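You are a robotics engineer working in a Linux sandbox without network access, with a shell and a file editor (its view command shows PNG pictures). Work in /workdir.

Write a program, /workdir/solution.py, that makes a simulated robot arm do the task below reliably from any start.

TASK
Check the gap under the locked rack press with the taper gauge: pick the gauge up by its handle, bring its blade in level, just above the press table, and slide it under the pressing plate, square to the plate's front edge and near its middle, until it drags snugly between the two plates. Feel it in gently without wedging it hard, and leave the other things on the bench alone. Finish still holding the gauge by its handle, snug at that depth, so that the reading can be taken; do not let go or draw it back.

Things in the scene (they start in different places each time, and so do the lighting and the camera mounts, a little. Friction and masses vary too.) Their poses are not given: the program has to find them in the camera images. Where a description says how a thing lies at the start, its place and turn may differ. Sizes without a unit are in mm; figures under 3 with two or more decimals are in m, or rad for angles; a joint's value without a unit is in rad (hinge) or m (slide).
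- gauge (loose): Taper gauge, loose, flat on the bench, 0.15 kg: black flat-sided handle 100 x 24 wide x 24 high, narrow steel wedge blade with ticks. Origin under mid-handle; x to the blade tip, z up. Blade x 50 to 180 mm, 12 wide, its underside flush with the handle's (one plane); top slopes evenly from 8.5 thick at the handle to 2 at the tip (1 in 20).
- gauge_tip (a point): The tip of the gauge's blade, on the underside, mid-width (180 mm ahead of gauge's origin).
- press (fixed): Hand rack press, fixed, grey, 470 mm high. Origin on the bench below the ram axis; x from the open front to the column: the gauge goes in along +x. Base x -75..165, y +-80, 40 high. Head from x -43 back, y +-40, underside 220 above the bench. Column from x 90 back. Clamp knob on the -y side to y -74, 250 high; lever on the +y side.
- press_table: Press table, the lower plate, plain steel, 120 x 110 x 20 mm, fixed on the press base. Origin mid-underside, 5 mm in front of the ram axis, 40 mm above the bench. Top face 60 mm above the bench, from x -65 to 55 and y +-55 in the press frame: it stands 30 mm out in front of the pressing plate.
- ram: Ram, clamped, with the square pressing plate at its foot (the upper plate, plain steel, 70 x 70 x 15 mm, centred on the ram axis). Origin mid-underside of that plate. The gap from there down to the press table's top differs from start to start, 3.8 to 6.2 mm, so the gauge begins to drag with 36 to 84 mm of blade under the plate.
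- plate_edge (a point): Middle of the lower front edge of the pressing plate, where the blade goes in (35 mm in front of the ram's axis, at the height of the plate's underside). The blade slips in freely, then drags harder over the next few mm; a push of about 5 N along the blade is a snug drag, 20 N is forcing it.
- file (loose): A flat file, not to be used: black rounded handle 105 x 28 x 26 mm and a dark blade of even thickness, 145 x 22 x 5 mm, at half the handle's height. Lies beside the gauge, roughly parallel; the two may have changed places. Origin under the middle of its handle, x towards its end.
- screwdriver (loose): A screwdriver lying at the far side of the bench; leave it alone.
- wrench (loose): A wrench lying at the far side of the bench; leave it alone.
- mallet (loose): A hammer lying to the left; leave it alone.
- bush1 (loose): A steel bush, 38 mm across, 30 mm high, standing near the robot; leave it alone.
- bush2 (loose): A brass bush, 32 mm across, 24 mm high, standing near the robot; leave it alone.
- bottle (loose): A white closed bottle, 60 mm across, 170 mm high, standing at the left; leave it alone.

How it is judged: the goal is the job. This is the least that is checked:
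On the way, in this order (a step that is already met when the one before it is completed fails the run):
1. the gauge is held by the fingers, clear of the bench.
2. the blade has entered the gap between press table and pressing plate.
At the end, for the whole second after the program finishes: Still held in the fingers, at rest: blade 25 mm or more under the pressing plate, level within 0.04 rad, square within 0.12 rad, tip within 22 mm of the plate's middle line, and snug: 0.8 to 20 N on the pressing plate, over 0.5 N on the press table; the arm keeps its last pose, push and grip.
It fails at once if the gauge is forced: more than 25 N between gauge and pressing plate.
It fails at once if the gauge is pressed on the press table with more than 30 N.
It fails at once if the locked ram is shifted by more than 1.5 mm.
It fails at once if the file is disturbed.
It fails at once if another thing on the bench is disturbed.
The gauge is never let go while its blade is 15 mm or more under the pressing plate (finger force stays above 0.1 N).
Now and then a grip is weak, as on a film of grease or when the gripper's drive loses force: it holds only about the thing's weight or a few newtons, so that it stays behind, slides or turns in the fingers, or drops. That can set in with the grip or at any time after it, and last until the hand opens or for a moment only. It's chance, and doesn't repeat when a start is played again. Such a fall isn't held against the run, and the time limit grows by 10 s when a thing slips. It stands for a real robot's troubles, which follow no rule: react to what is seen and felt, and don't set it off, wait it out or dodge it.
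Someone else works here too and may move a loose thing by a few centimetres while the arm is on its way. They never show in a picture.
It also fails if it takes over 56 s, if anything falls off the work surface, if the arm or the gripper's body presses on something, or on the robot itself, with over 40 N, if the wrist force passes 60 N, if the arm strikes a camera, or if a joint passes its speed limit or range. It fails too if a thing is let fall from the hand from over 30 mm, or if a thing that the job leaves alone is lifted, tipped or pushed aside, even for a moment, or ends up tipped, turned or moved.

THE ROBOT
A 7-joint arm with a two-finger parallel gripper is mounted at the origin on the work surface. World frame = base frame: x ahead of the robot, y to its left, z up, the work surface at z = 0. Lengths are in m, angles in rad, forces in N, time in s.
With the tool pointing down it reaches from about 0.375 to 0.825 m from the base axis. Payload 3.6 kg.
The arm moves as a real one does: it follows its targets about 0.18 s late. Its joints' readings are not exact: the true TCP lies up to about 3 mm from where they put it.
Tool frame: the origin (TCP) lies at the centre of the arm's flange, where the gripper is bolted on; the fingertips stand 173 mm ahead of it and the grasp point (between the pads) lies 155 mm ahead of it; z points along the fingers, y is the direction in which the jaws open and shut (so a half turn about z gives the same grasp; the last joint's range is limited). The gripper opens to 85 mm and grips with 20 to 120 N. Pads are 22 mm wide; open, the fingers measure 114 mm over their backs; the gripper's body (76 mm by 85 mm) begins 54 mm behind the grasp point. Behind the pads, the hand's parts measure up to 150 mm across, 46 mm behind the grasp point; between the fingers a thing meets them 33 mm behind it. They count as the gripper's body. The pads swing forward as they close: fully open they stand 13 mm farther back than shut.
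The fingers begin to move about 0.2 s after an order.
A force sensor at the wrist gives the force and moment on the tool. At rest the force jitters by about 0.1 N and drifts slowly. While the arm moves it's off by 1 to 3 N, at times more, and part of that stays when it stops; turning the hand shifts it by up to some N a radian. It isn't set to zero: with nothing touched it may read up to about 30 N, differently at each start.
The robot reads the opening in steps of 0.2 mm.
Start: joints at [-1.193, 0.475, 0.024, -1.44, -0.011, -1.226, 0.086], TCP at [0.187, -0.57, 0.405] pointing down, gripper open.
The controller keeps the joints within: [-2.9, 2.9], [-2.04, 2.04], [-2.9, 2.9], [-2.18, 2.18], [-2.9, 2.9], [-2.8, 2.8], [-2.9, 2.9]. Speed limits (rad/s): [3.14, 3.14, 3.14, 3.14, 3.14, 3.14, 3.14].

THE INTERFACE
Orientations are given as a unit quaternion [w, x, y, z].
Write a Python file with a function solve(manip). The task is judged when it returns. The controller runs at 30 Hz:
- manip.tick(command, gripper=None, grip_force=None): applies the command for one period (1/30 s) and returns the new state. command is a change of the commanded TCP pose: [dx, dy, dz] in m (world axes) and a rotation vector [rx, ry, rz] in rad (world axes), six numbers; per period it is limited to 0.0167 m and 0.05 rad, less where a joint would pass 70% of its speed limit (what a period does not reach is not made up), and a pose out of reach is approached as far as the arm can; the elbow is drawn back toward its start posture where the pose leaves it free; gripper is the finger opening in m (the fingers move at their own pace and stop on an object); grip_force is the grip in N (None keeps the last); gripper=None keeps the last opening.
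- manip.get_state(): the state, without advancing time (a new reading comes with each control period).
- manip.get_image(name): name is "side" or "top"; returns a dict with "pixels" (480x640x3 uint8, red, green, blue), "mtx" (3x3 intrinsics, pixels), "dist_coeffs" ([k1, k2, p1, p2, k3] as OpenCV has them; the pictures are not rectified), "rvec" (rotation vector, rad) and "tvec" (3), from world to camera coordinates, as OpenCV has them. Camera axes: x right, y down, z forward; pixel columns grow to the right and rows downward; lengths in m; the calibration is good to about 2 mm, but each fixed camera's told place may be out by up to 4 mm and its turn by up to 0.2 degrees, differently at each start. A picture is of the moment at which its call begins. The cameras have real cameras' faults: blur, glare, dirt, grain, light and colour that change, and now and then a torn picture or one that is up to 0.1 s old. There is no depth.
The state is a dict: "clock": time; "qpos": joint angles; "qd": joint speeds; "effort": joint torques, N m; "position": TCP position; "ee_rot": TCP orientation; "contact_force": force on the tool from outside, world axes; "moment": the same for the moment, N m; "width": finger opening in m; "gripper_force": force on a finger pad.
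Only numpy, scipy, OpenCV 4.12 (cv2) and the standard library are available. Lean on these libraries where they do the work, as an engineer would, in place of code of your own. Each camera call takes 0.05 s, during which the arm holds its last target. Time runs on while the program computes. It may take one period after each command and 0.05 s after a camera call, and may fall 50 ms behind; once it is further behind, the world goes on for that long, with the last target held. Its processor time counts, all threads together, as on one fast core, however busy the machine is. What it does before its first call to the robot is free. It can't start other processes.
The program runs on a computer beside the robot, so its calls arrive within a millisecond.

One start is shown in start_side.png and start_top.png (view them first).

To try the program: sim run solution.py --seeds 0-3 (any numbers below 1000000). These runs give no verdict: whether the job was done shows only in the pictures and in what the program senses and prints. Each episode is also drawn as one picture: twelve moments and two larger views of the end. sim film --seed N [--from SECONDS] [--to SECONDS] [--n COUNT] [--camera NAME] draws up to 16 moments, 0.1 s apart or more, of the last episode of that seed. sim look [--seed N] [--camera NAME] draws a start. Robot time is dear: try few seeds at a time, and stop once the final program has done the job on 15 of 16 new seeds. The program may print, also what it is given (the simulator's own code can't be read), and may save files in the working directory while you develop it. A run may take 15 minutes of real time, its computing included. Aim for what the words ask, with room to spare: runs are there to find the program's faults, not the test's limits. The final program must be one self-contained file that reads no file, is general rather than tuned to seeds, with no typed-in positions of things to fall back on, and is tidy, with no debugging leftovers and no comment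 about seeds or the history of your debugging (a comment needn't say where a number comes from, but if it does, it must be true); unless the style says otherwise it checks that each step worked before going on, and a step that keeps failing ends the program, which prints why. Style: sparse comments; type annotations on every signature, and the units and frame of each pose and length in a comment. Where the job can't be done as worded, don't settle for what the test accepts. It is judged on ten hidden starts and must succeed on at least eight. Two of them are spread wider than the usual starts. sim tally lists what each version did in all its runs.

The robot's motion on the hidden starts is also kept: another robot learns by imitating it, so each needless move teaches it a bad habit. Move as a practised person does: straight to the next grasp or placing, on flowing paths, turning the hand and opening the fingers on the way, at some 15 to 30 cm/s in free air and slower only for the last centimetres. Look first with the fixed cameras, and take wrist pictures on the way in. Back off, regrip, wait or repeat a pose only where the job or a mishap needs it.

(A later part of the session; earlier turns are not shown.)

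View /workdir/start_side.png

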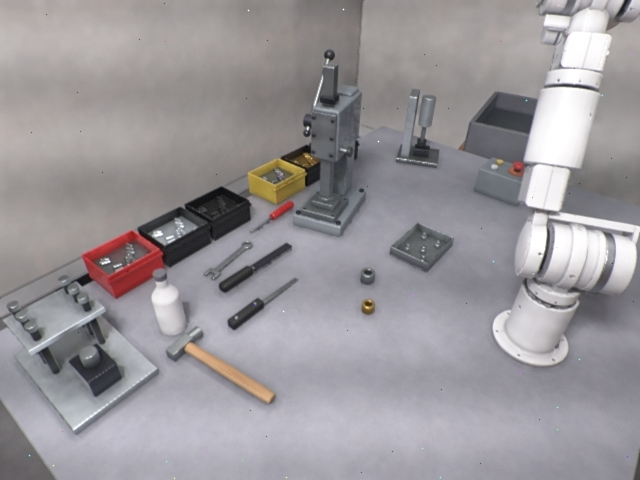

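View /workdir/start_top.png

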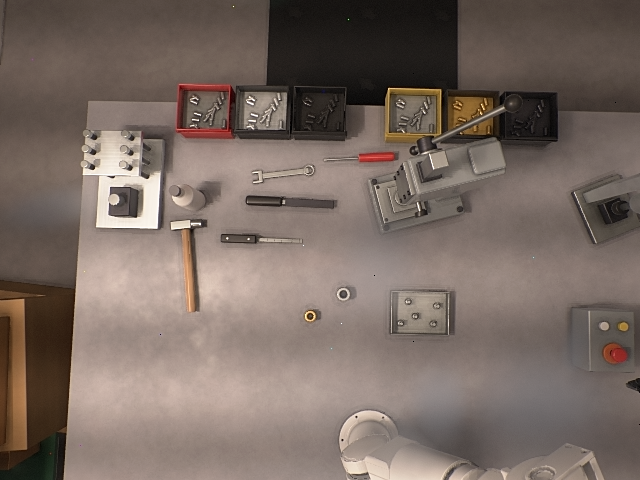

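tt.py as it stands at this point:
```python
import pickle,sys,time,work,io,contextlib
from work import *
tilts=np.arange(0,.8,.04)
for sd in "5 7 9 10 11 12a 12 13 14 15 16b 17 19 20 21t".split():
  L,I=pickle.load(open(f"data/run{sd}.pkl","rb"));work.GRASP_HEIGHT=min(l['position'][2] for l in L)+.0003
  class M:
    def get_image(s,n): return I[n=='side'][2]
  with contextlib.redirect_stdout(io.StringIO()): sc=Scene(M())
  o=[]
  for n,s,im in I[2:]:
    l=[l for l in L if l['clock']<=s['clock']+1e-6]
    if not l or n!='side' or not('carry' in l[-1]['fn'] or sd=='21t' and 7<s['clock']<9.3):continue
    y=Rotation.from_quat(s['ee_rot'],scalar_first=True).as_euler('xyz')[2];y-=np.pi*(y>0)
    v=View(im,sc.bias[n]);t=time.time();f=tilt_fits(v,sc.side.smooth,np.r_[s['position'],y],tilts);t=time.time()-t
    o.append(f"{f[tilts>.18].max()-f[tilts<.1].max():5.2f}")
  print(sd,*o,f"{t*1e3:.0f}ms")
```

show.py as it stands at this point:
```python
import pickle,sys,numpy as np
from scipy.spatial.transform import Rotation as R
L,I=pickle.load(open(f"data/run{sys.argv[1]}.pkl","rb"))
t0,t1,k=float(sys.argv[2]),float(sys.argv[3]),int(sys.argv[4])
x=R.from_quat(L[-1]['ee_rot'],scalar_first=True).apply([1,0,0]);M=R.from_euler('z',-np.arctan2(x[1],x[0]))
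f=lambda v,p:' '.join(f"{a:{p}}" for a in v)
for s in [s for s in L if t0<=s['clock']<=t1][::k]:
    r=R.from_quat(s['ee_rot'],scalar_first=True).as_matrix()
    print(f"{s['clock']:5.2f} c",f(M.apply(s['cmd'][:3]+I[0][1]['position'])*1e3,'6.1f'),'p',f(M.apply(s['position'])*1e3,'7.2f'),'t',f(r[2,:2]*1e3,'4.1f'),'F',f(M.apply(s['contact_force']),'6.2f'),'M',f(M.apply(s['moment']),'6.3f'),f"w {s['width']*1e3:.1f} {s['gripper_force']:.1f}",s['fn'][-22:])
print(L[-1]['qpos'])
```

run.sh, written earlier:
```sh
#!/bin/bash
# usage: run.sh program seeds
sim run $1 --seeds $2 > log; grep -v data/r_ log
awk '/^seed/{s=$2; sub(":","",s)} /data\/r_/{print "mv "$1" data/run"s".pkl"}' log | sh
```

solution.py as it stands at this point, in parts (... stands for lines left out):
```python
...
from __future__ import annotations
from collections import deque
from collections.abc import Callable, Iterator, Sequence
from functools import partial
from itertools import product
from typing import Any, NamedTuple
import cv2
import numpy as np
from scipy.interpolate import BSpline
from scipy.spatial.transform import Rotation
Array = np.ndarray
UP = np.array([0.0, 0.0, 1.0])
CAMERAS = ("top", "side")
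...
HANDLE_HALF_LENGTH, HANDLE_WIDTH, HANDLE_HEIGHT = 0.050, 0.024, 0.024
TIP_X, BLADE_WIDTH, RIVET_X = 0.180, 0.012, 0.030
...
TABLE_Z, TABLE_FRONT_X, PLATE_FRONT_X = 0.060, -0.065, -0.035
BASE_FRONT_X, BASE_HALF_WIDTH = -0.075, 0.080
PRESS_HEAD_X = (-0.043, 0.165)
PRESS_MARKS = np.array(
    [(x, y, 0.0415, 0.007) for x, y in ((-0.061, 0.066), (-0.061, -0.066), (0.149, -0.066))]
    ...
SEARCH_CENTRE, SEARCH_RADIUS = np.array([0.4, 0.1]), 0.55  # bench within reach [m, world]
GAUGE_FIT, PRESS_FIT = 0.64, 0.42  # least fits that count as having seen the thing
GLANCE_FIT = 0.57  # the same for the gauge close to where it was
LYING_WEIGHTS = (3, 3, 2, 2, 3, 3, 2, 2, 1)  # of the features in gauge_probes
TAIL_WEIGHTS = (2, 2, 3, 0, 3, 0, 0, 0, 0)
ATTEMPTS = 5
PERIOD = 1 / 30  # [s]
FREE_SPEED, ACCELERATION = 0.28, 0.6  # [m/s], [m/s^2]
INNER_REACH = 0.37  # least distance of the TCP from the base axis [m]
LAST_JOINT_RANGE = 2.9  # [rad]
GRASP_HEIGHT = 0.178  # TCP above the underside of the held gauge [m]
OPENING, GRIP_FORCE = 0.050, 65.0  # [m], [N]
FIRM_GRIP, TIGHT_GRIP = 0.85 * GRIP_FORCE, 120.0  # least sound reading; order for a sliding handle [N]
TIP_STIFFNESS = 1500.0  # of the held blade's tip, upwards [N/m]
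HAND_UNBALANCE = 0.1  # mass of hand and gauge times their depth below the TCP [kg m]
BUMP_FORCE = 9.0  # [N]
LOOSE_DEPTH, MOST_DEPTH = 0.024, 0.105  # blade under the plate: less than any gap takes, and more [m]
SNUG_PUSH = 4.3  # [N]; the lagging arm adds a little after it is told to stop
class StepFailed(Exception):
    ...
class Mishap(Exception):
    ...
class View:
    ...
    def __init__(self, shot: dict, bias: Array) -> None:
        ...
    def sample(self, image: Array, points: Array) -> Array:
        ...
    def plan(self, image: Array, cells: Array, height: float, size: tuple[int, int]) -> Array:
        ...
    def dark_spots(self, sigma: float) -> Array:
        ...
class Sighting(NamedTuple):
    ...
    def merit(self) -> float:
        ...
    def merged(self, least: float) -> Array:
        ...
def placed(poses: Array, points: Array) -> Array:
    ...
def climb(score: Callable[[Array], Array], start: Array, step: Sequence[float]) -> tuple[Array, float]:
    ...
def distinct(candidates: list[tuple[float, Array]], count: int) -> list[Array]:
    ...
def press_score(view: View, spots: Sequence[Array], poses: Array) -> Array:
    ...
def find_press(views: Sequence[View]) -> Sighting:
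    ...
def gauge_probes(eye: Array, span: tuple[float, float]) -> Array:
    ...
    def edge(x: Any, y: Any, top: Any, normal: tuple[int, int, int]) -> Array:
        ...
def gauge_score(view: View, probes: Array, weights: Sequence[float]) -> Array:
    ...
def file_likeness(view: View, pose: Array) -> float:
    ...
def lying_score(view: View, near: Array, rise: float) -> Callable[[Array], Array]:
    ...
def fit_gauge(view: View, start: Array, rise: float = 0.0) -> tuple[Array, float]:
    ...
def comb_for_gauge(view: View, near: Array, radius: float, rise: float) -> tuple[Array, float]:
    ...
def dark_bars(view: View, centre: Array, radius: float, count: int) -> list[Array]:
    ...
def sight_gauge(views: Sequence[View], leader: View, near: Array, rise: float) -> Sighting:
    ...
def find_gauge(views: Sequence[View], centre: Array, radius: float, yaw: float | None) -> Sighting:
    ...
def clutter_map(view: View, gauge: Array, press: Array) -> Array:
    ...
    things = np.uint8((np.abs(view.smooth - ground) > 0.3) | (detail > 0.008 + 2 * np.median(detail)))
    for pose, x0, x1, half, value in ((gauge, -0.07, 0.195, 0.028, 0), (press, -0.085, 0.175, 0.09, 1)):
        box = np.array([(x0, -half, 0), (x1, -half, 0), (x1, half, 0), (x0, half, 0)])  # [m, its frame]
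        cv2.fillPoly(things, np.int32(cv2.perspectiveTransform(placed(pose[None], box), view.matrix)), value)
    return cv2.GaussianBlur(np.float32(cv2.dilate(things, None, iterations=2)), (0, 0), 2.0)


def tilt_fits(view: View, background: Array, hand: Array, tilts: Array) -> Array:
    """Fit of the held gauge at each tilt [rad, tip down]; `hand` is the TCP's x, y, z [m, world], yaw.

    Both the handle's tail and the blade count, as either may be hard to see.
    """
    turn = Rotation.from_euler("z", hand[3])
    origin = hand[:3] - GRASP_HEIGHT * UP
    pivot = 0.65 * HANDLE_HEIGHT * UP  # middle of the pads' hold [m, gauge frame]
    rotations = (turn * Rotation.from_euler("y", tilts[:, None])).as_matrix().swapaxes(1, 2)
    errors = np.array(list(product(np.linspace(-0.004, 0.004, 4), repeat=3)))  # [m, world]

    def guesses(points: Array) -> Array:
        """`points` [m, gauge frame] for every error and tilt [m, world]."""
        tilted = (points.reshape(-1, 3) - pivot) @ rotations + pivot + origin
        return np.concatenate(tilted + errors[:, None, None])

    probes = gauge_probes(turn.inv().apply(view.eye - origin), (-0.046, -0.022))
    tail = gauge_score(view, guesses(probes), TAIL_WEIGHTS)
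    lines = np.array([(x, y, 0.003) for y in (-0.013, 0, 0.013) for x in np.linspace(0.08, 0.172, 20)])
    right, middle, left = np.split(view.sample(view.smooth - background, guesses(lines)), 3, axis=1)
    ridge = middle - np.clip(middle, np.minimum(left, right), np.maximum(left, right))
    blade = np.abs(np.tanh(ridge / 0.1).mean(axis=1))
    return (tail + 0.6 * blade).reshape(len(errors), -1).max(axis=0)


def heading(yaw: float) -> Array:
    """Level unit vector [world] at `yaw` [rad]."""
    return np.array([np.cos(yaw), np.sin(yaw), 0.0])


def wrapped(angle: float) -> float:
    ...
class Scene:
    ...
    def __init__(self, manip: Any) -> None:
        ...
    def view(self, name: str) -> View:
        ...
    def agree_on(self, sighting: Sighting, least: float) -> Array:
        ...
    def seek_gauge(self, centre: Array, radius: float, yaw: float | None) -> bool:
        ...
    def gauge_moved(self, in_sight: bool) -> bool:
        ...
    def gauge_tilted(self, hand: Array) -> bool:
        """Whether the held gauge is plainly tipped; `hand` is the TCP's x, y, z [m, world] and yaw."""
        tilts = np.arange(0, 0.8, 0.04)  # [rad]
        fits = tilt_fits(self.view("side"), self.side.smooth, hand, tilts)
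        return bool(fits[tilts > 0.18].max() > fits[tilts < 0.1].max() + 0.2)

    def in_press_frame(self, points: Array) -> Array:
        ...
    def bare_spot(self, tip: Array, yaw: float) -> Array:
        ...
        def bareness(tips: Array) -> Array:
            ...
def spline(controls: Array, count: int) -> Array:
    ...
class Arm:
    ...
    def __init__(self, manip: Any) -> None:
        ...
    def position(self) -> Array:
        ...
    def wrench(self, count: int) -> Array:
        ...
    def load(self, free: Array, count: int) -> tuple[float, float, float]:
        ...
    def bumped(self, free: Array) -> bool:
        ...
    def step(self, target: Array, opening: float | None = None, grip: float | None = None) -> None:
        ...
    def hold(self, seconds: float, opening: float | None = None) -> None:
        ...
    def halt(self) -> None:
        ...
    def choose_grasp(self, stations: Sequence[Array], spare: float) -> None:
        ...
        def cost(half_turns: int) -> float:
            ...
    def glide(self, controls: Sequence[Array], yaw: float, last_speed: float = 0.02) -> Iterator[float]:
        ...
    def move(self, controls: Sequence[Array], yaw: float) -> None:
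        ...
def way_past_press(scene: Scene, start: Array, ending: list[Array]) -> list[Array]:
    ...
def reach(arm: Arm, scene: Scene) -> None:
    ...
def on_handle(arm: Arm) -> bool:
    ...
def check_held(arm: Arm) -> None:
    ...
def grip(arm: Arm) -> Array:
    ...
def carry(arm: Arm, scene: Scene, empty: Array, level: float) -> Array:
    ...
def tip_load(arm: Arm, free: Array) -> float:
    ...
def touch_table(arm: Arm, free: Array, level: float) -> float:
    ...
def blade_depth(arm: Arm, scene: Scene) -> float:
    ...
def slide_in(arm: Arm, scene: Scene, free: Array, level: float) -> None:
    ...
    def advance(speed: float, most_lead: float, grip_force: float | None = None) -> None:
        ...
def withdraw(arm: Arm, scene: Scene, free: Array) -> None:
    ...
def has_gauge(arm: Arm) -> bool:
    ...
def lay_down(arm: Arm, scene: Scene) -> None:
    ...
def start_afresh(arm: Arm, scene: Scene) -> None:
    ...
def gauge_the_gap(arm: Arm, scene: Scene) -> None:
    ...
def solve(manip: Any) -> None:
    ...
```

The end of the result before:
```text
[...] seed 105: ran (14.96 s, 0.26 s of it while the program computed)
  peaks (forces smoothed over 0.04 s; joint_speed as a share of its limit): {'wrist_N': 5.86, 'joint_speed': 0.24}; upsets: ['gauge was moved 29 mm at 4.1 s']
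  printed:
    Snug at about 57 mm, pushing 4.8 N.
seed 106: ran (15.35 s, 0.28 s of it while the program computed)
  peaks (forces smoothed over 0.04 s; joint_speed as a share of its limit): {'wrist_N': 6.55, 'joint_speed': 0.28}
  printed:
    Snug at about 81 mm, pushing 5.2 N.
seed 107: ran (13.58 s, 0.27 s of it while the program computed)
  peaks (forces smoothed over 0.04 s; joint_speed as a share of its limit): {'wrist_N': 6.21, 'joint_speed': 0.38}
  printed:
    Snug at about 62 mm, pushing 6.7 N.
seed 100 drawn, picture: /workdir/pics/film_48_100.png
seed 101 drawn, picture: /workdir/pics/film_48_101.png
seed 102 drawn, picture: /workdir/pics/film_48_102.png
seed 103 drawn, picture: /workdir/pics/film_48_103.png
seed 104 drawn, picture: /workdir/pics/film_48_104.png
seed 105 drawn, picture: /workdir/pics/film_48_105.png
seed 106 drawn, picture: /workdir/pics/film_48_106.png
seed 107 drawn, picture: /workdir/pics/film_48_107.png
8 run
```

```bash
cd /workdir; sim film --seed 104 --from 5.3 --to 6.8 --n 4 --camera side; sim tally | tail -2; python3 - <<'E'
import cv2,numpy as np
T=[]
for s in range(100,108):
    a=cv2.imread(f'pics/film_48_{s}.png');T.append(cv2.resize(np.hstack([a[790:950,300:480],a[770:930,860:1020]]),None,fx=2.6,fy=2.6,interpolation=cv2.INTER_CUBIC))
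cv2.imwrite('a.png',np.vstack([np.hstack(T[i:i+2]) for i in range(0,8,2)]))
E
cp $(ls -t pics/part_* | head -1) b.png
```

View /workdir/a.png

View /workdir/b.png

```text
picture: /workdir/pics/part_1_104.png
version 16, dev.py: 1 runs, on seeds 21; peak wrist force 12 N, highest fall 0 mm, largest shift of a thing to be left alone 0 mm
version 17, solution.py as it stands: 8 runs, on seeds 100-107; peak wrist force 10 N, highest fall 0 mm, largest shift of a thing to be left alone 0 mm
```

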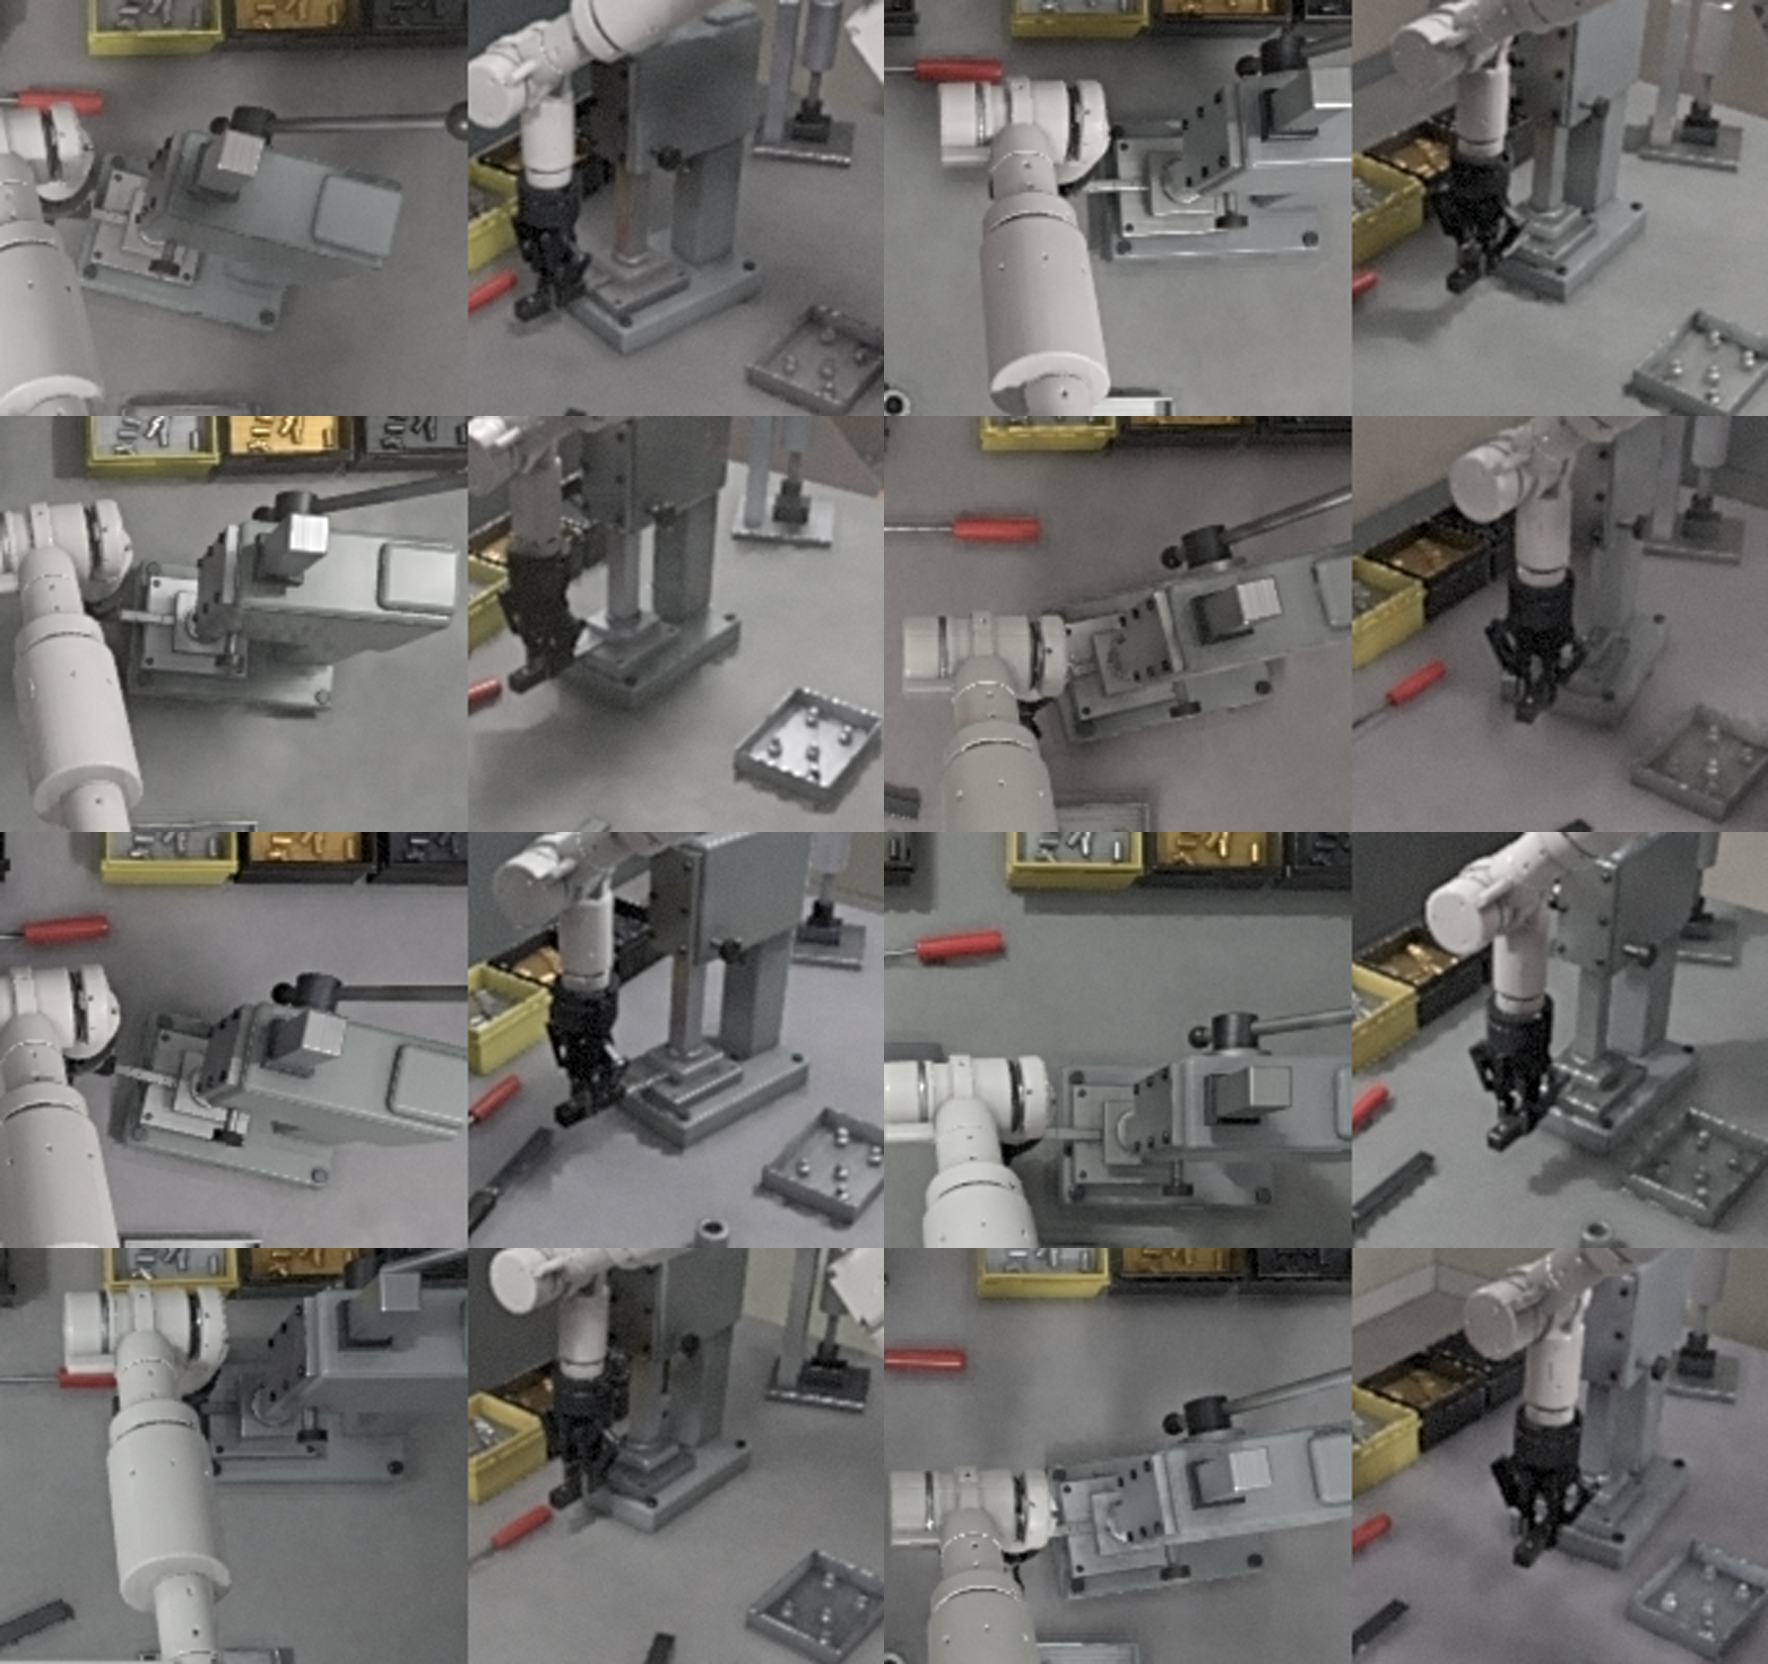

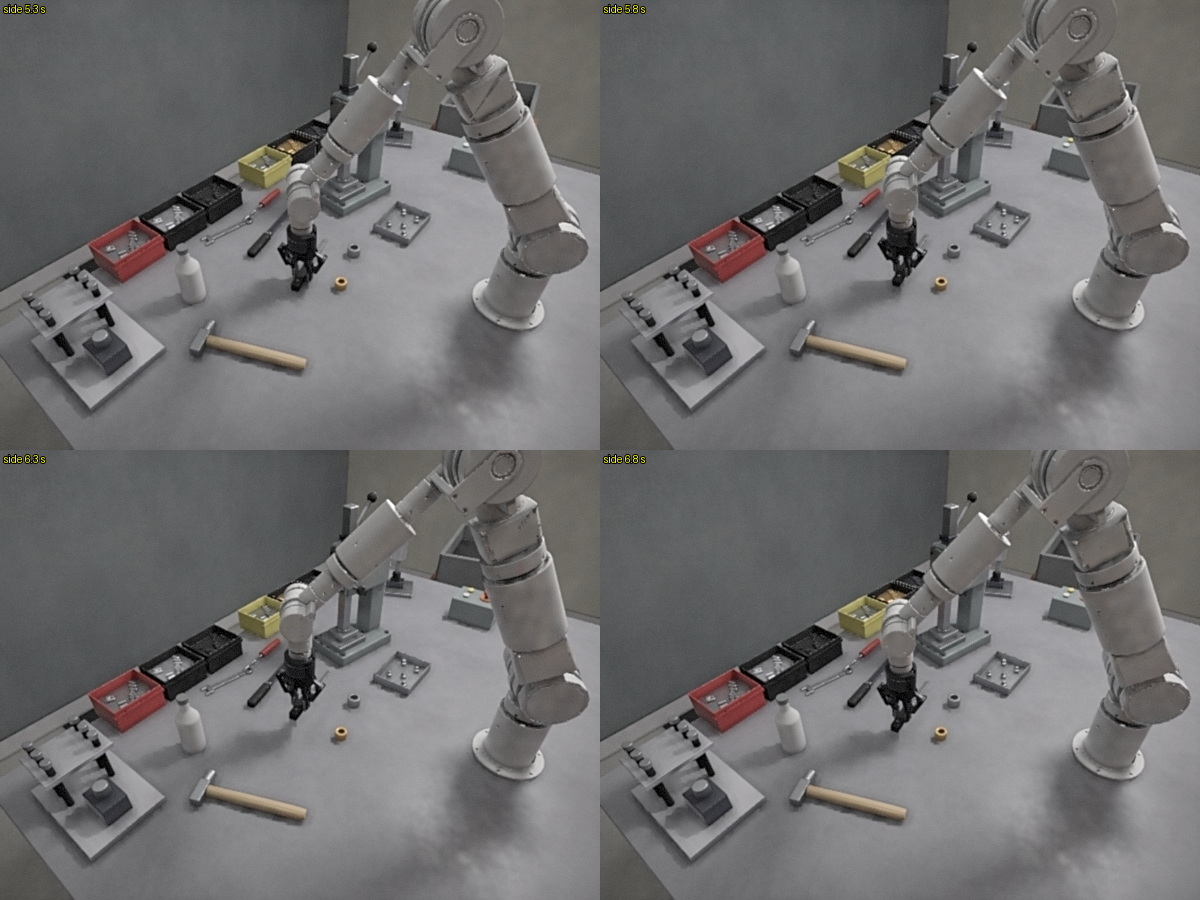

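```bash
cd /workdir; python3 - <<'E'
s=open('work.py').read()
a=s.index("    right, middle, left = np.split(view.sample(view.smooth - background");b=s.index("    return (tail + 0.6")
s=s[:a]+'''    strips, ridges = guesses(lines), []
    for image in (view.smooth, view.smooth - background):  # a stripe that is there now and was not before
        right, middle, left = np.split(view.sample(image, strips), 3, axis=1)
        ridges.append(middle - np.clip(middle, np.minimum(left, right), np.maximum(left, right)))
    ridge = np.clip(0, np.minimum(*ridges), np.maximum(*ridges))
    blade = np.abs(np.tanh(ridge / 0.1).mean(axis=1))
'''+s[b:]
open('work.py','w').write(s)
E
python3 tt.py; cat work.py logtail.py > dev.py; ./run.sh dev.py 104
```

```text
5 -0.49 -0.11 7ms
7 -0.56 -0.49 -0.46 6ms
9 -0.29 -0.24 6ms
10 -0.63 -0.22 7ms
11  0.01 -0.01 -0.45 7ms
12a  0.06 -0.09 -0.43 -0.39 -0.28 -0.22 6ms
12 -0.05 -0.15 -0.19 -0.20 -0.20 -0.49 7ms
13 -0.17 -0.49 -0.18 5ms
14 -0.71 -0.58 5ms
15 -0.62 -0.74 -0.65 7ms
16b -0.43 -0.65 6ms
17 -0.53 -0.27 7ms
19 -0.13 -0.16 -0.13 -0.22 6ms
20 -0.59 -0.64 6ms
21t -0.10  0.43  0.47  0.42 -0.73 -0.58 -0.68 -0.68 8ms
seed 104: ran (22.66 s, 0.88 s of it while the program computed)
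  peaks (forces smoothed over 0.04 s; joint_speed as a share of its limit): {'wrist_N': 11.48, 'joint_speed': 0.25}
  printed:
    press [0.58 0.58] [ 0.581 -0.138 -1.81 ]
    seek [ 0.461  0.246 -1.332] [0.9  0.73]
    room 0.225 0.375
    glance side [0. 0. 0.] 0.76
    glance side [0. 0. 0.] 0.4
      t 6.01 due True hang 0.064 tilt 0.26
    Mishap at 6.0 s: the gauge has tipped in the fingers.
    lay [ 0.461  0.246 -1.332]
    seek [ 0.456  0.243 -1.454] [0.52 0.6 ]
    seek [ 0.471  0.185 -1.332] [0.59 0.23]
    seek [ 0.471  0.186 -1.328] [0.59 0.24]
    seek [ 0.455  0.245 -1.327] [0.89 0.69]
    glance side [ 0.  1. 12.] 0.71
    glance side [ 0.  1. 12.] 0.41
      t 15.06 due True hang 0.032 tilt 0.15
      t 15.74 due True hang 0.019 tilt -0.49
    touch -0.36
    Snug at about 53 mm, pushing 5.1 N.
    lift 1.32
seed 104 drawn, picture: /workdir/pics/film_49_104.png
1 run
```

```bash
cd /workdir; python3 - <<'E'
import pickle
from work import *
L,I=pickle.load(open("data/run104.pkl","rb"))
class M:
    def get_image(s,n): return I[n=='side'][2]
sc=Scene(M());T=[];U=[]
K=[k for k,i in enumerate(I) if i[0]=='side' and (5.9<i[1]['clock']<10 or 15<i[1]['clock']<15.2)]
for k in K[0],K[1],K[-1]:
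    n,s,im=I[k];v=View(im,sc.bias[n]);y=Rotation.from_quat(s['ee_rot'],scalar_first=True).as_euler('xyz')
    t=np.arange(0,.8,.04);print(s['clock'],tilt_fits(v,sc.side.smooth,np.r_[s['position'],y[2]],t).round(2),tilt_fits(v,v.smooth,np.r_[s['position'],y[2]],t).round(2))
    g=s['position']-UP*GRASP_HEIGHT;pr=lambda P:cv2.perspectiveTransform(np.float32([P]),v.matrix)[0]
    o=(pr([g+heading(y[2])*.02])[0]-45).astype(int)
    a=cv2.cvtColor(cv2.resize(np.uint8((np.exp(v.image)-15).clip(0,255))[o[1]:o[1]+90,o[0]:o[0]+90],None,fx=6,fy=6,interpolation=cv2.INTER_CUBIC),8);U.append(a.copy())
    for t,c in(0,(0,255,0)),(.33,(0,0,255)):
        P=np.array([[-.05,.012,0],[-.05,-.012,0],[-.03,0,.024],[.18,0,0]])-UP*.017
        for u in pr(Rotation.from_euler('yz',[t,y[2]]).apply(P)+g+UP*.017): cv2.circle(a,np.int32((u-o+.5)*6),3,c,-1)
    T.append(a)
cv2.imwrite('a.png',np.hstack(T))
E
```

View /workdir/a.png

```text
press [0.58 0.58] [ 0.581 -0.138 -1.81 ]
seek [ 0.461  0.246 -1.333] [0.9 0.7]
6.0083 [0.87 0.87 0.86 0.81 1.   1.09 1.13 1.01 0.9  0.77 0.55 0.52 0.44 0.39
 0.35 0.32 0.29 0.27 0.24 0.23] [0.79 0.79 0.78 0.76 0.72 0.7  0.69 0.58 0.57 0.55 0.51 0.48 0.43 0.38
 0.35 0.32 0.29 0.27 0.24 0.23]
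9.4083 [0.26 0.26 0.29 0.28 0.16 0.13 0.2  0.37 0.48 0.43 0.48 0.52 0.41 0.3
 0.33 0.35 0.32 0.32 0.32 0.24] [0.   0.   0.01 0.03 0.05 0.07 0.09 0.1  0.12 0.13 0.14 0.13 0.13 0.11
 0.1  0.08 0.05 0.04 0.04 0.04]
15.0583 [0.96 0.97 0.92 0.85 0.97 1.1  1.09 0.93 0.89 0.77 0.59 0.55 0.42 0.37
 0.36 0.32 0.28 0.24 0.22 0.21] [0.83 0.81 0.8  0.8  0.76 0.73 0.7  0.56 0.55 0.53 0.5  0.47 0.42 0.37
 0.36 0.32 0.28 0.24 0.22 0.21]
```

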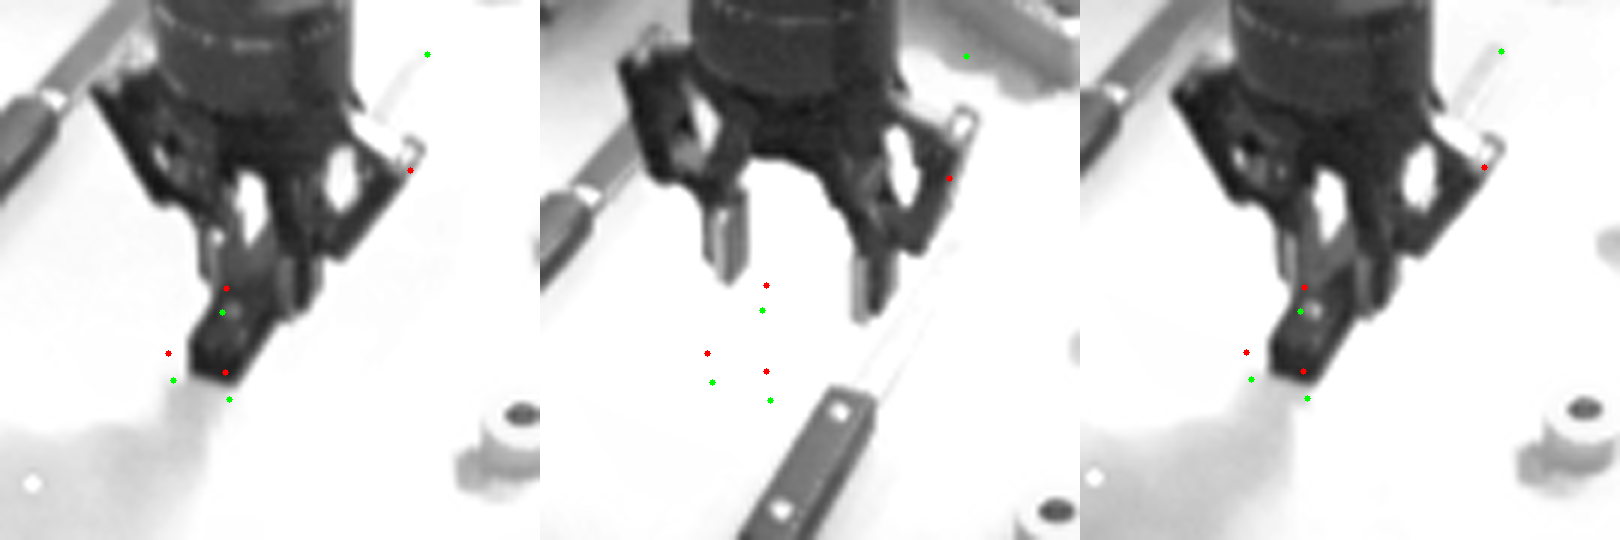

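```bash
cd /workdir; python3 - <<'E'
s=open('work.py').read()
a=s.index("def tilt_fits");b=s.index("def heading")
s=s[:a]+'''def behind_fingers(points: Array, eye: Array) -> Array:
    """Whether the fingers hide `points` from `eye`, both [m, frame of the gauge held level]."""
    hidden = np.zeros(points.shape[:-1], bool)
    for face in (-0.02, 0.02):
        share = (face - points[..., 0]) / (eye[0] - points[..., 0])
        _, y, z = np.moveaxis(points + share[..., None] * (eye - points), -1, 0)
        hidden |= (share > 0) & (np.abs(y) < np.interp(z, (0.0, 0.03, 0.055), (0.03, 0.04, 0.08), left=0))
    return hidden


def tilt_fits(view: View, background: Array, hand: Array, tilts: Array) -> Array:
    """Fit of the held gauge at each tilt [rad, tip down]; `hand` is the TCP's x, y, z [m, world], yaw.

    Both the handle's tail and the blade count, as either may be hard to see.
    """
    turn = Rotation.from_euler("z", hand[3]).as_matrix()
    origin = hand[:3] - GRASP_HEIGHT * UP
    eye = (view.eye - origin) @ turn
    pivot = 0.65 * HANDLE_HEIGHT * UP  # middle of the pads' hold [m, gauge frame]
    errors = np.array(list(product(np.linspace(-0.004, 0.004, 4), repeat=3)))  # [m, world]

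    def tilted(points: Array) -> Array:
        return (points.reshape(-1, 3) - pivot) @ Rotation.from_euler("y", -tilts[:, None]).as_matrix() + pivot

    def guesses(points: Array) -> Array:
        """`points` [m, gauge frame] for every error and tilt [m, world]."""
        return np.concatenate(tilted(points) @ turn.T + origin + errors[:, None, None])

    tail = gauge_score(view, guesses(gauge_probes(eye, (-0.046, -0.022))), TAIL_WEIGHTS)
    lines = np.array([[(x, y, 0.003) for x in np.linspace(0.08, 0.172, 20)] for y in (-0.013, 0, 0.013)])
    ridges = []
    for image in (view.smooth, view.smooth - background):  # a stripe that is there now and was not before
        right, middle, left = np.split(view.sample(image, guesses(lines)), 3, axis=1)
        ridges.append(middle - np.clip(middle, np.minimum(left, right), np.maximum(left, right)))
    ridge = np.clip(0, np.minimum(*ridges), np.maximum(*ridges)).reshape(len(errors), len(tilts), -1)
    blade = np.abs(np.mean(np.tanh(ridge / 0.1) * ~behind_fingers(tilted(lines[1]), eye), axis=2))
    return (tail.reshape(blade.shape) + 0.6 * blade).max(axis=0)


'''+s[b:]
open('work.py','w').write(s)
E
sed -i 's/20 21t"/20 21t 104"/' tt.py; python3 tt.py
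```

```text
5 -0.49 -0.11 9ms
7 -0.15 -0.40 -0.42 6ms
9 -0.29 -0.25 8ms
10 -0.40 -0.19 7ms
11 -0.06 -0.06 -0.42 9ms
12a -0.05 -0.03 -0.30 -0.39 -0.28 -0.22 7ms
12 -0.04 -0.03 -0.04 -0.05 -0.05 -0.34 7ms
13 -0.11 -0.41 -0.18 8ms
14 -0.74 -0.44 7ms
15 -0.51 -0.74 -0.65 8ms
16b -0.43 -0.56 9ms
17 -0.50 -0.26 7ms
19 -0.13 -0.16 -0.13 -0.22 8ms
20 -0.54 -0.46 8ms
21t -0.10  0.17  0.42  0.36 -0.29 -0.49 -0.61 -0.65 7ms
104 -0.08 -0.08 -0.50 7ms
```

```bash
cd /workdir; sed -i 's/\.max() + 0\.2)/.max() + 0.14)/' work.py; grep -v '#DBG' work.py > solution.py; sim run solution.py --seeds 200-207 | grep -v drawn
```

```text
seed 200: ran (31.23 s, 0.48 s of it while the program computed)
  peaks (forces smoothed over 0.04 s; joint_speed as a share of its limit): {'wrist_N': 10.5, 'joint_speed': 0.41}
  printed:
    Mishap at 7.8 s: the tip met the press table early.
    Mishap at 17.0 s: the tip does not bear on the press table.
    Snug at about 67 mm, pushing 6.4 N.
seed 201: ran (15.15 s, 0.25 s of it while the program computed)
  peaks (forces smoothed over 0.04 s; joint_speed as a share of its limit): {'wrist_N': 6.29, 'joint_speed': 0.26}
  printed:
    Snug at about 69 mm, pushing 5.3 N.
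seed 202: ran (13.59 s, 0.31 s of it while the program computed)
  peaks (forces smoothed over 0.04 s; joint_speed as a share of its limit): {'wrist_N': 6.32, 'joint_speed': 0.36}
  printed:
    Snug at about 53 mm, pushing 6.4 N.
seed 203: ran (14.34 s, 0.31 s of it while the program computed)
  peaks (forces smoothed over 0.04 s; joint_speed as a share of its limit): {'wrist_N': 5.68, 'joint_speed': 0.24}; upsets: ['gauge was moved 23 mm at 4.1 s']
  printed:
    Snug at about 51 mm, pushing 5.2 N.
seed 204: ran (13.44 s, 0.26 s of it while the program computed)
  peaks (forces smoothed over 0.04 s; joint_speed as a share of its limit): {'wrist_N': 5.62, 'joint_speed': 0.21}
  printed:
    Snug at about 37 mm, pushing 5.1 N.
seed 205: ran (14.92 s, 0.28 s of it while the program computed)
  peaks (forces smoothed over 0.04 s; joint_speed as a share of its limit): {'wrist_N': 6.78, 'joint_speed': 0.28}; upsets: ['gauge was moved 21 mm at 4.1 s']
  printed:
    Snug at about 60 mm, pushing 5.6 N.
seed 206: ran (15.57 s, 0.25 s of it while the program computed)
  peaks (forces smoothed over 0.04 s; joint_speed as a share of its limit): {'wrist_N': 7.07, 'joint_speed': 0.31}; upsets: ['gauge was moved 22 mm at 4.1 s']
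  printed:
    Snug at about 77 mm, pushing 6.2 N.
seed 207: ran (14.63 s, 0.23 s of it while the program computed)
  peaks (forces smoothed over 0.04 s; joint_speed as a share of its limit): {'wrist_N': 7.22, 'joint_speed': 0.24}; upsets: ['gauge was moved 16 mm at 3.4 s']
  printed:
    Snug at about 74 mm, pushing 5.8 N.
8 run
```

```bash
cd /workdir; sim film --seed 200 --from 7.7 --to 16.9 --n 2 --camera top; cp $(ls -t pics/part_* | head -1) b.png; cat work.py logtail.py > dev.py; ./run.sh dev.py 200; python3 show.py 200 5.2 6.1 2 | cut -c1-135;  python3 show.py 200 7.2 8.6 1 | cut -c1-135
```

View /workdir/b.png

```text
picture: /workdir/pics/part_2_200.png
seed 200: ran (22.48 s, 0.35 s of it while the program computed)
  peaks (forces smoothed over 0.04 s; joint_speed as a share of its limit): {'wrist_N': 9.4, 'joint_speed': 0.33}
  printed:
    press [0.54 0.57] [ 0.586 -0.043 -1.746]
    seek [ 0.515  0.391 -1.718] [0.84 0.88]
    room 0.197 0.372
    glance side [  0.   1. -20.] 0.87
    glance side [ -1.   0. -20.] 0.86
      t 6.46 due True hang -0.008 tilt -0.5
      t 7.11 due True hang -0.010 tilt -0.57
    Mishap at 7.8 s: the tip met the press table early.
    lay [ 0.66   0.253 -1.854]
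    seek [ 0.655  0.251 -1.856] [0.68 0.84]
    glance side [  0.   1. -12.] 0.85
      t 14.33 due True hang 0.024 tilt -0.3
      t 14.62 due True hang 0.066 tilt -0.47
      t 14.90 due False hang -0.001 tilt -0.18
    touch -0.62
    Snug at about 68 mm, pushing 5.3 N.
    lift 1.1
seed 200 drawn, picture: /workdir/pics/film_58_200.png
1 run
 5.22 c -480.2  433.1  183.4 p -477.55  435.89  194.52 t -1.8  2.4 F -12.28   1.56   9.45 M -0.299  0.137 -0.381 w 50.0 0.0 ge_the_gap/
 5.29 c -480.2  433.1  181.1 p -477.65  435.52  190.16 t -1.3  3.0 F -11.62   1.13   9.98 M -0.299  0.115 -0.362 w 50.0 0.0 ge_the_gap/
 5.36 c -480.2  433.1  179.2 p -478.67  434.31  186.62 t -1.9  3.8 F -11.00   1.20   9.80 M -0.298  0.120 -0.348 w 50.0 0.0 ge_the_gap/
 5.42 c -480.2  433.1  177.9 p -480.04  432.85  183.74 t -3.0  5.1 F -11.05   1.02  10.28 M -0.295  0.128 -0.357 w 50.0 0.0 ge_the_gap/
 5.49 c -480.2  433.1  177.9 p -481.17  431.42  181.39 t -3.3  5.7 F -10.84   0.75  10.39 M -0.318  0.126 -0.360 w 50.0 0.0 gauge_the_g
 5.56 c -480.2  433.1  177.9 p -481.83  430.20  179.76 t -2.3  5.8 F -11.01   0.91  10.24 M -0.311  0.128 -0.350 w 50.0 0.0 gauge_the_g
 5.62 c -480.2  433.1  177.9 p -482.36  429.00  178.74 t -1.3  6.1 F -11.22   0.86  10.07 M -0.309  0.130 -0.357 w 50.0 0.0 gauge_the_g
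 5.69 c -480.2  433.1  177.9 p -482.74  427.92  178.07 t -0.6  6.7 F -12.40  -0.05  10.32 M -0.356  0.175 -0.367 w 41.7 0.0 gauge_the_g
 5.76 c -480.2  433.1  177.9 p -481.84  428.73  177.81 t -0.2  6.0 F -12.07   2.78  10.47 M  0.001  0.259 -0.334 w 31.7 0.8 gauge_the_g
 5.83 c -480.2  433.1  177.9 p -480.87  430.18  178.25 t -0.4  5.8 F -11.05   1.86   9.70 M -0.197  0.013 -0.260 w 22.6 66.6 gauge_the_
 5.89 c -480.2  433.1  178.6 p -480.56  430.83  178.21 t -1.3  5.4 F -12.78  -0.61  13.13 M -0.529  0.252 -0.370 w 22.6 66.6 ge_the_gap
 5.96 c -480.2  433.1  181.9 p -480.63  430.76  178.23 t -0.9  5.1 F -11.41   0.93  10.84 M -0.209  0.052 -0.382 w 22.6 66.6 ge_the_gap
 6.03 c -480.2  433.1  187.9 p -480.38  431.00  178.48 t -1.1  5.6 F -11.91   0.78   8.61 M -0.314  0.191 -0.361 w 22.6 66.2 ge_the_gap
 6.09 c -480.2  433.2  196.6 p -479.92  431.26  179.15 t  1.5  8.0 F -12.00   1.23   8.04 M -0.294  0.184 -0.362 w 22.6 66.2 ge_the_gap
[ 0.23296172  0.67873697  0.02009303 -1.56018195 -0.01127936 -0.90557538
  2.01457071]
 7.22 c -352.7  558.3  264.6 p -370.62  541.71  269.92 t -4.3 -0.5 F -11.43   1.20   9.03 M -0.293  0.185 -0.349 w 22.6 66.2 ge_the_gap
 7.26 c -347.7  561.8  264.4 p -363.91  546.74  269.66 t -1.2 -2.3 F  -9.23   2.88   8.58 M -0.159  0.061 -0.356 w 22.6 66.2 ge_the_gap
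 7.29 c -342.8  565.0  264.1 p -358.83  550.23  269.31 t  1.6  0.1 F  -9.52   2.12   8.71 M -0.226  0.067 -0.361 w 22.6 66.2 ge_the_gap
 7.33 c -338.2  567.8  263.9 p -355.35  552.80  268.56 t  1.9  2.5 F  -9.97   0.68   7.70 M -0.307  0.067 -0.359 w 22.6 66.1 ge_the_gap
 7.36 c -333.8  570.3  263.5 p -352.95  555.16  267.75 t -0.1  4.2 F -10.22   1.56   8.23 M -0.268  0.136 -0.356 w 22.6 66.1 ge_the_gap
 7.39 c -329.6  572.5  263.1 p -350.75  557.39  266.95 t -2.4  4.5 F -10.70   0.86   7.84 M -0.282  0.148 -0.362 w 22.6 66.1 ge_the_gap
 7.42 c -325.6  574.4  262.6 p -348.26  559.77  266.33 t -4.0  2.8 F -11.82   1.27   8.14 M -0.309  0.206 -0.358 w 22.6 66.2 ge_the_gap
 7.46 c -321.9  576.0  262.0 p -345.39  561.81  265.84 t -3.7  3.1 F -11.87   0.91   8.62 M -0.330  0.178 -0.368 w 22.6 66.1 ge_the_gap
 7.49 c -318.6  577.4  261.2 p -342.32  563.67  265.26 t -3.2  3.8 F -12.13   1.31   8.24 M -0.310  0.190 -0.358 w 22.6 66.1 ge_the_gap
 7.53 c -315.5  578.5  260.2 p -339.08  565.49  264.67 t -2.9  4.7 F -12.79  -0.27   8.01 M -0.399  0.238 -0.362 w 22.6 66.1 ge_the_gap
 7.56 c -312.8  579.3  259.1 p -335.25  567.89  264.19 t -3.3  4.3 F -12.65   0.57   8.21 M -0.349  0.214 -0.363 w 22.6 66.1 ge_the_gap
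 7.59 c -310.5  580.0  257.8 p -330.97  570.56  263.82 t -3.4  3.1 F -11.80   0.90   7.82 M -0.278  0.173 -0.355 w 22.6 66.1 ge_the_gap
 7.62 c -308.6  580.4  256.5 p -326.73  573.16  263.48 t -3.7  2.0 F -11.69   0.64   8.58 M -0.320  0.165 -0.370 w 22.6 66.1 ge_the_gap
 7.66 c -306.9  580.8  255.0 p -322.48  575.63  263.00 t -4.3  0.7 F -11.86   1.20   9.29 M -0.263  0.209 -0.356 w 22.6 66.2 ge_the_gap
 7.69 c -305.7  581.0  253.5 p -318.05  577.69  262.09 t -4.3  0.5 F -11.67   1.17   8.80 M -0.277  0.189 -0.362 w 22.6 66.2 ge_the_gap
 7.72 c -304.7  581.2  252.0 p -313.54  579.49  260.80 t -4.0  1.0 F -11.41   1.83   8.09 M -0.283  0.176 -0.362 w 22.6 66.2 ge_the_gap
 7.76 c -303.9  581.3  250.6 p -309.14  581.06  259.39 t -2.2  0.8 F -10.54   2.53   8.30 M -0.243  0.162 -0.362 w 22.6 66.2 ge_the_gap
 7.79 c -303.3  581.3  249.3 p -305.49  581.97  258.04 t  0.8  0.9 F  -8.13   3.01   9.00 M -0.116 -0.101 -0.356 w 22.6 66.2 ge_the_gap
 7.83 c -302.9  581.4  248.0 p -303.45  582.07  256.57 t  2.2  3.3 F  -9.81   2.00   8.17 M -0.220  0.037 -0.368 w 22.6 66.2 ge_the_gap
 7.86 c -303.5  582.1  256.5 p -302.74  581.70  254.93 t  2.3  5.2 F -10.58   0.74   8.45 M -0.330  0.059 -0.359 w 22.6 66.2 start_afre
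 7.89 c -303.5  582.1  256.5 p -303.16  581.27  253.43 t  0.5  6.3 F -11.24   2.11   8.29 M -0.259  0.102 -0.367 w 22.6 66.2 start_afre
 7.92 c -303.5  582.1  256.5 p -304.19  580.61  252.82 t -1.3  7.6 F -12.72   0.22   7.16 M -0.365  0.284 -0.363 w 22.6 66.1 start_afre
 7.96 c -303.5  582.1  256.5 p -305.00  580.23  253.20 t -1.5  7.1 F -11.84   0.51   9.36 M -0.316  0.201 -0.354 w 22.6 66.2 start_afre
 7.99 c -303.5  582.1  256.5 p -305.81  579.94  253.06 t -2.1  6.1 F -11.58   1.10   8.48 M -0.294  0.172 -0.365 w 22.6 66.1 start_afre
 8.03 c -303.5  582.1  256.5 p -306.64  579.64  252.93 t -3.2  5.2 F -11.77   1.29   7.90 M -0.319  0.206 -0.369 w 22.6 66.1 start_afre
 8.06 c -303.5  582.1  256.5 p -307.21  579.21  253.23 t -2.7  5.3 F -11.99   1.80   9.57 M -0.269  0.206 -0.359 w 22.6 66.1 start_afre
 8.09 c -304.1  582.1  256.5 p -307.47  578.71  253.02 t -2.2  7.2 F -12.98   0.11   8.52 M -0.392  0.319 -0.365 w 22.6 66.1 _afresh/la
 8.12 c -305.5  582.1  256.5 p -306.81  578.77  252.99 t -1.5  8.2 F -11.99   0.14   8.06 M -0.357  0.210 -0.366 w 22.6 66.1 _afresh/la
 8.16 c -307.5  582.1  256.5 p -305.89  579.10  253.25 t -0.3  8.3 F -11.07   1.19   8.70 M -0.304  0.149 -0.374 w 22.6 66.1 _afresh/la
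 8.19 c -310.1  582.1  256.5 p -305.19  579.51  253.39 t  0.2  8.6 F -11.08   0.42   7.89 M -0.304  0.168 -0.353 w 22.6 66.1 _afresh/la
 8.22 c -313.5  582.1  256.5 p -304.64  580.04  253.87 t  0.3  8.6 F -11.19   0.52   7.75 M -0.317  0.174 -0.351 w 22.6 66.1 _afresh/la
 8.26 c -317.5  582.0  256.5 p -304.26  580.81  254.70 t  0.5  8.3 F -10.92   0.39   8.64 M -0.317  0.161 -0.372 w 22.6 66.2 _afresh/la
 8.29 c -322.1  582.0  256.5 p -304.08  581.76  255.70 t  0.2  7.5 F -11.40   0.10   8.50 M -0.336  0.175 -0.363 w 22.6 66.2 _afresh/la
 8.32 c -327.5  582.1  256.5 p -304.20  582.83  256.96 t  0.8  5.5 F -11.35   1.08   8.39 M -0.295  0.145 -0.379 w 22.6 66.2 _afresh/la
 8.36 c -332.7  582.1  256.5 p -305.32  583.58  258.06 t  2.7  3.6 F  -8.50   3.26   9.75 M -0.104 -0.146 -0.371 w 22.6 66.2 _afresh/la
 8.39 c -337.6  582.1  256.5 p -308.49  583.66  258.53 t  2.4  3.9 F  -9.29   1.96   9.15 M -0.232 -0.042 -0.355 w 22.6 66.2 _afresh/la
 8.43 c -342.2  582.2  256.5 p -313.15  583.44  258.60 t  1.3  3.7 F -11.24   1.26   8.88 M -0.290  0.095 -0.362 w 22.6 66.2 _afresh/la
 8.46 c -346.4  582.2  256.5 p -318.86  582.89  258.45 t -0.7  4.4 F -11.35   1.61   8.95 M -0.272  0.093 -0.366 w 22.6 66.2 _afresh/la
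 8.49 c -350.3  582.4  256.5 p -325.12  582.20  258.17 t -2.7  4.5 F -11.66   1.59   8.74 M -0.242  0.110 -0.372 w 22.6 66.2 _afresh/la
 8.53 c -353.8  582.5  256.5 p -331.21  581.61  257.94 t -4.2  3.6 F -12.17   1.10   8.79 M -0.326  0.191 -0.355 w 22.6 66.2 _afresh/la
 8.56 c -357.0  582.8  256.5 p -337.20  581.07  257.77 t -5.3  2.4 F -12.62   1.66   8.32 M -0.212  0.241 -0.366 w 22.6 66.2 _afresh/la
 8.59 c -359.8  583.3  256.5 p -342.92  580.29  257.66 t -5.0  2.5 F -11.82   0.90   7.94 M -0.278  0.190 -0.340 w 22.6 66.2 _afresh/la
[ 0.23296172  0.67873697  0.02009303 -1.56018195 -0.01127936 -0.90557538
  2.01457071]
```

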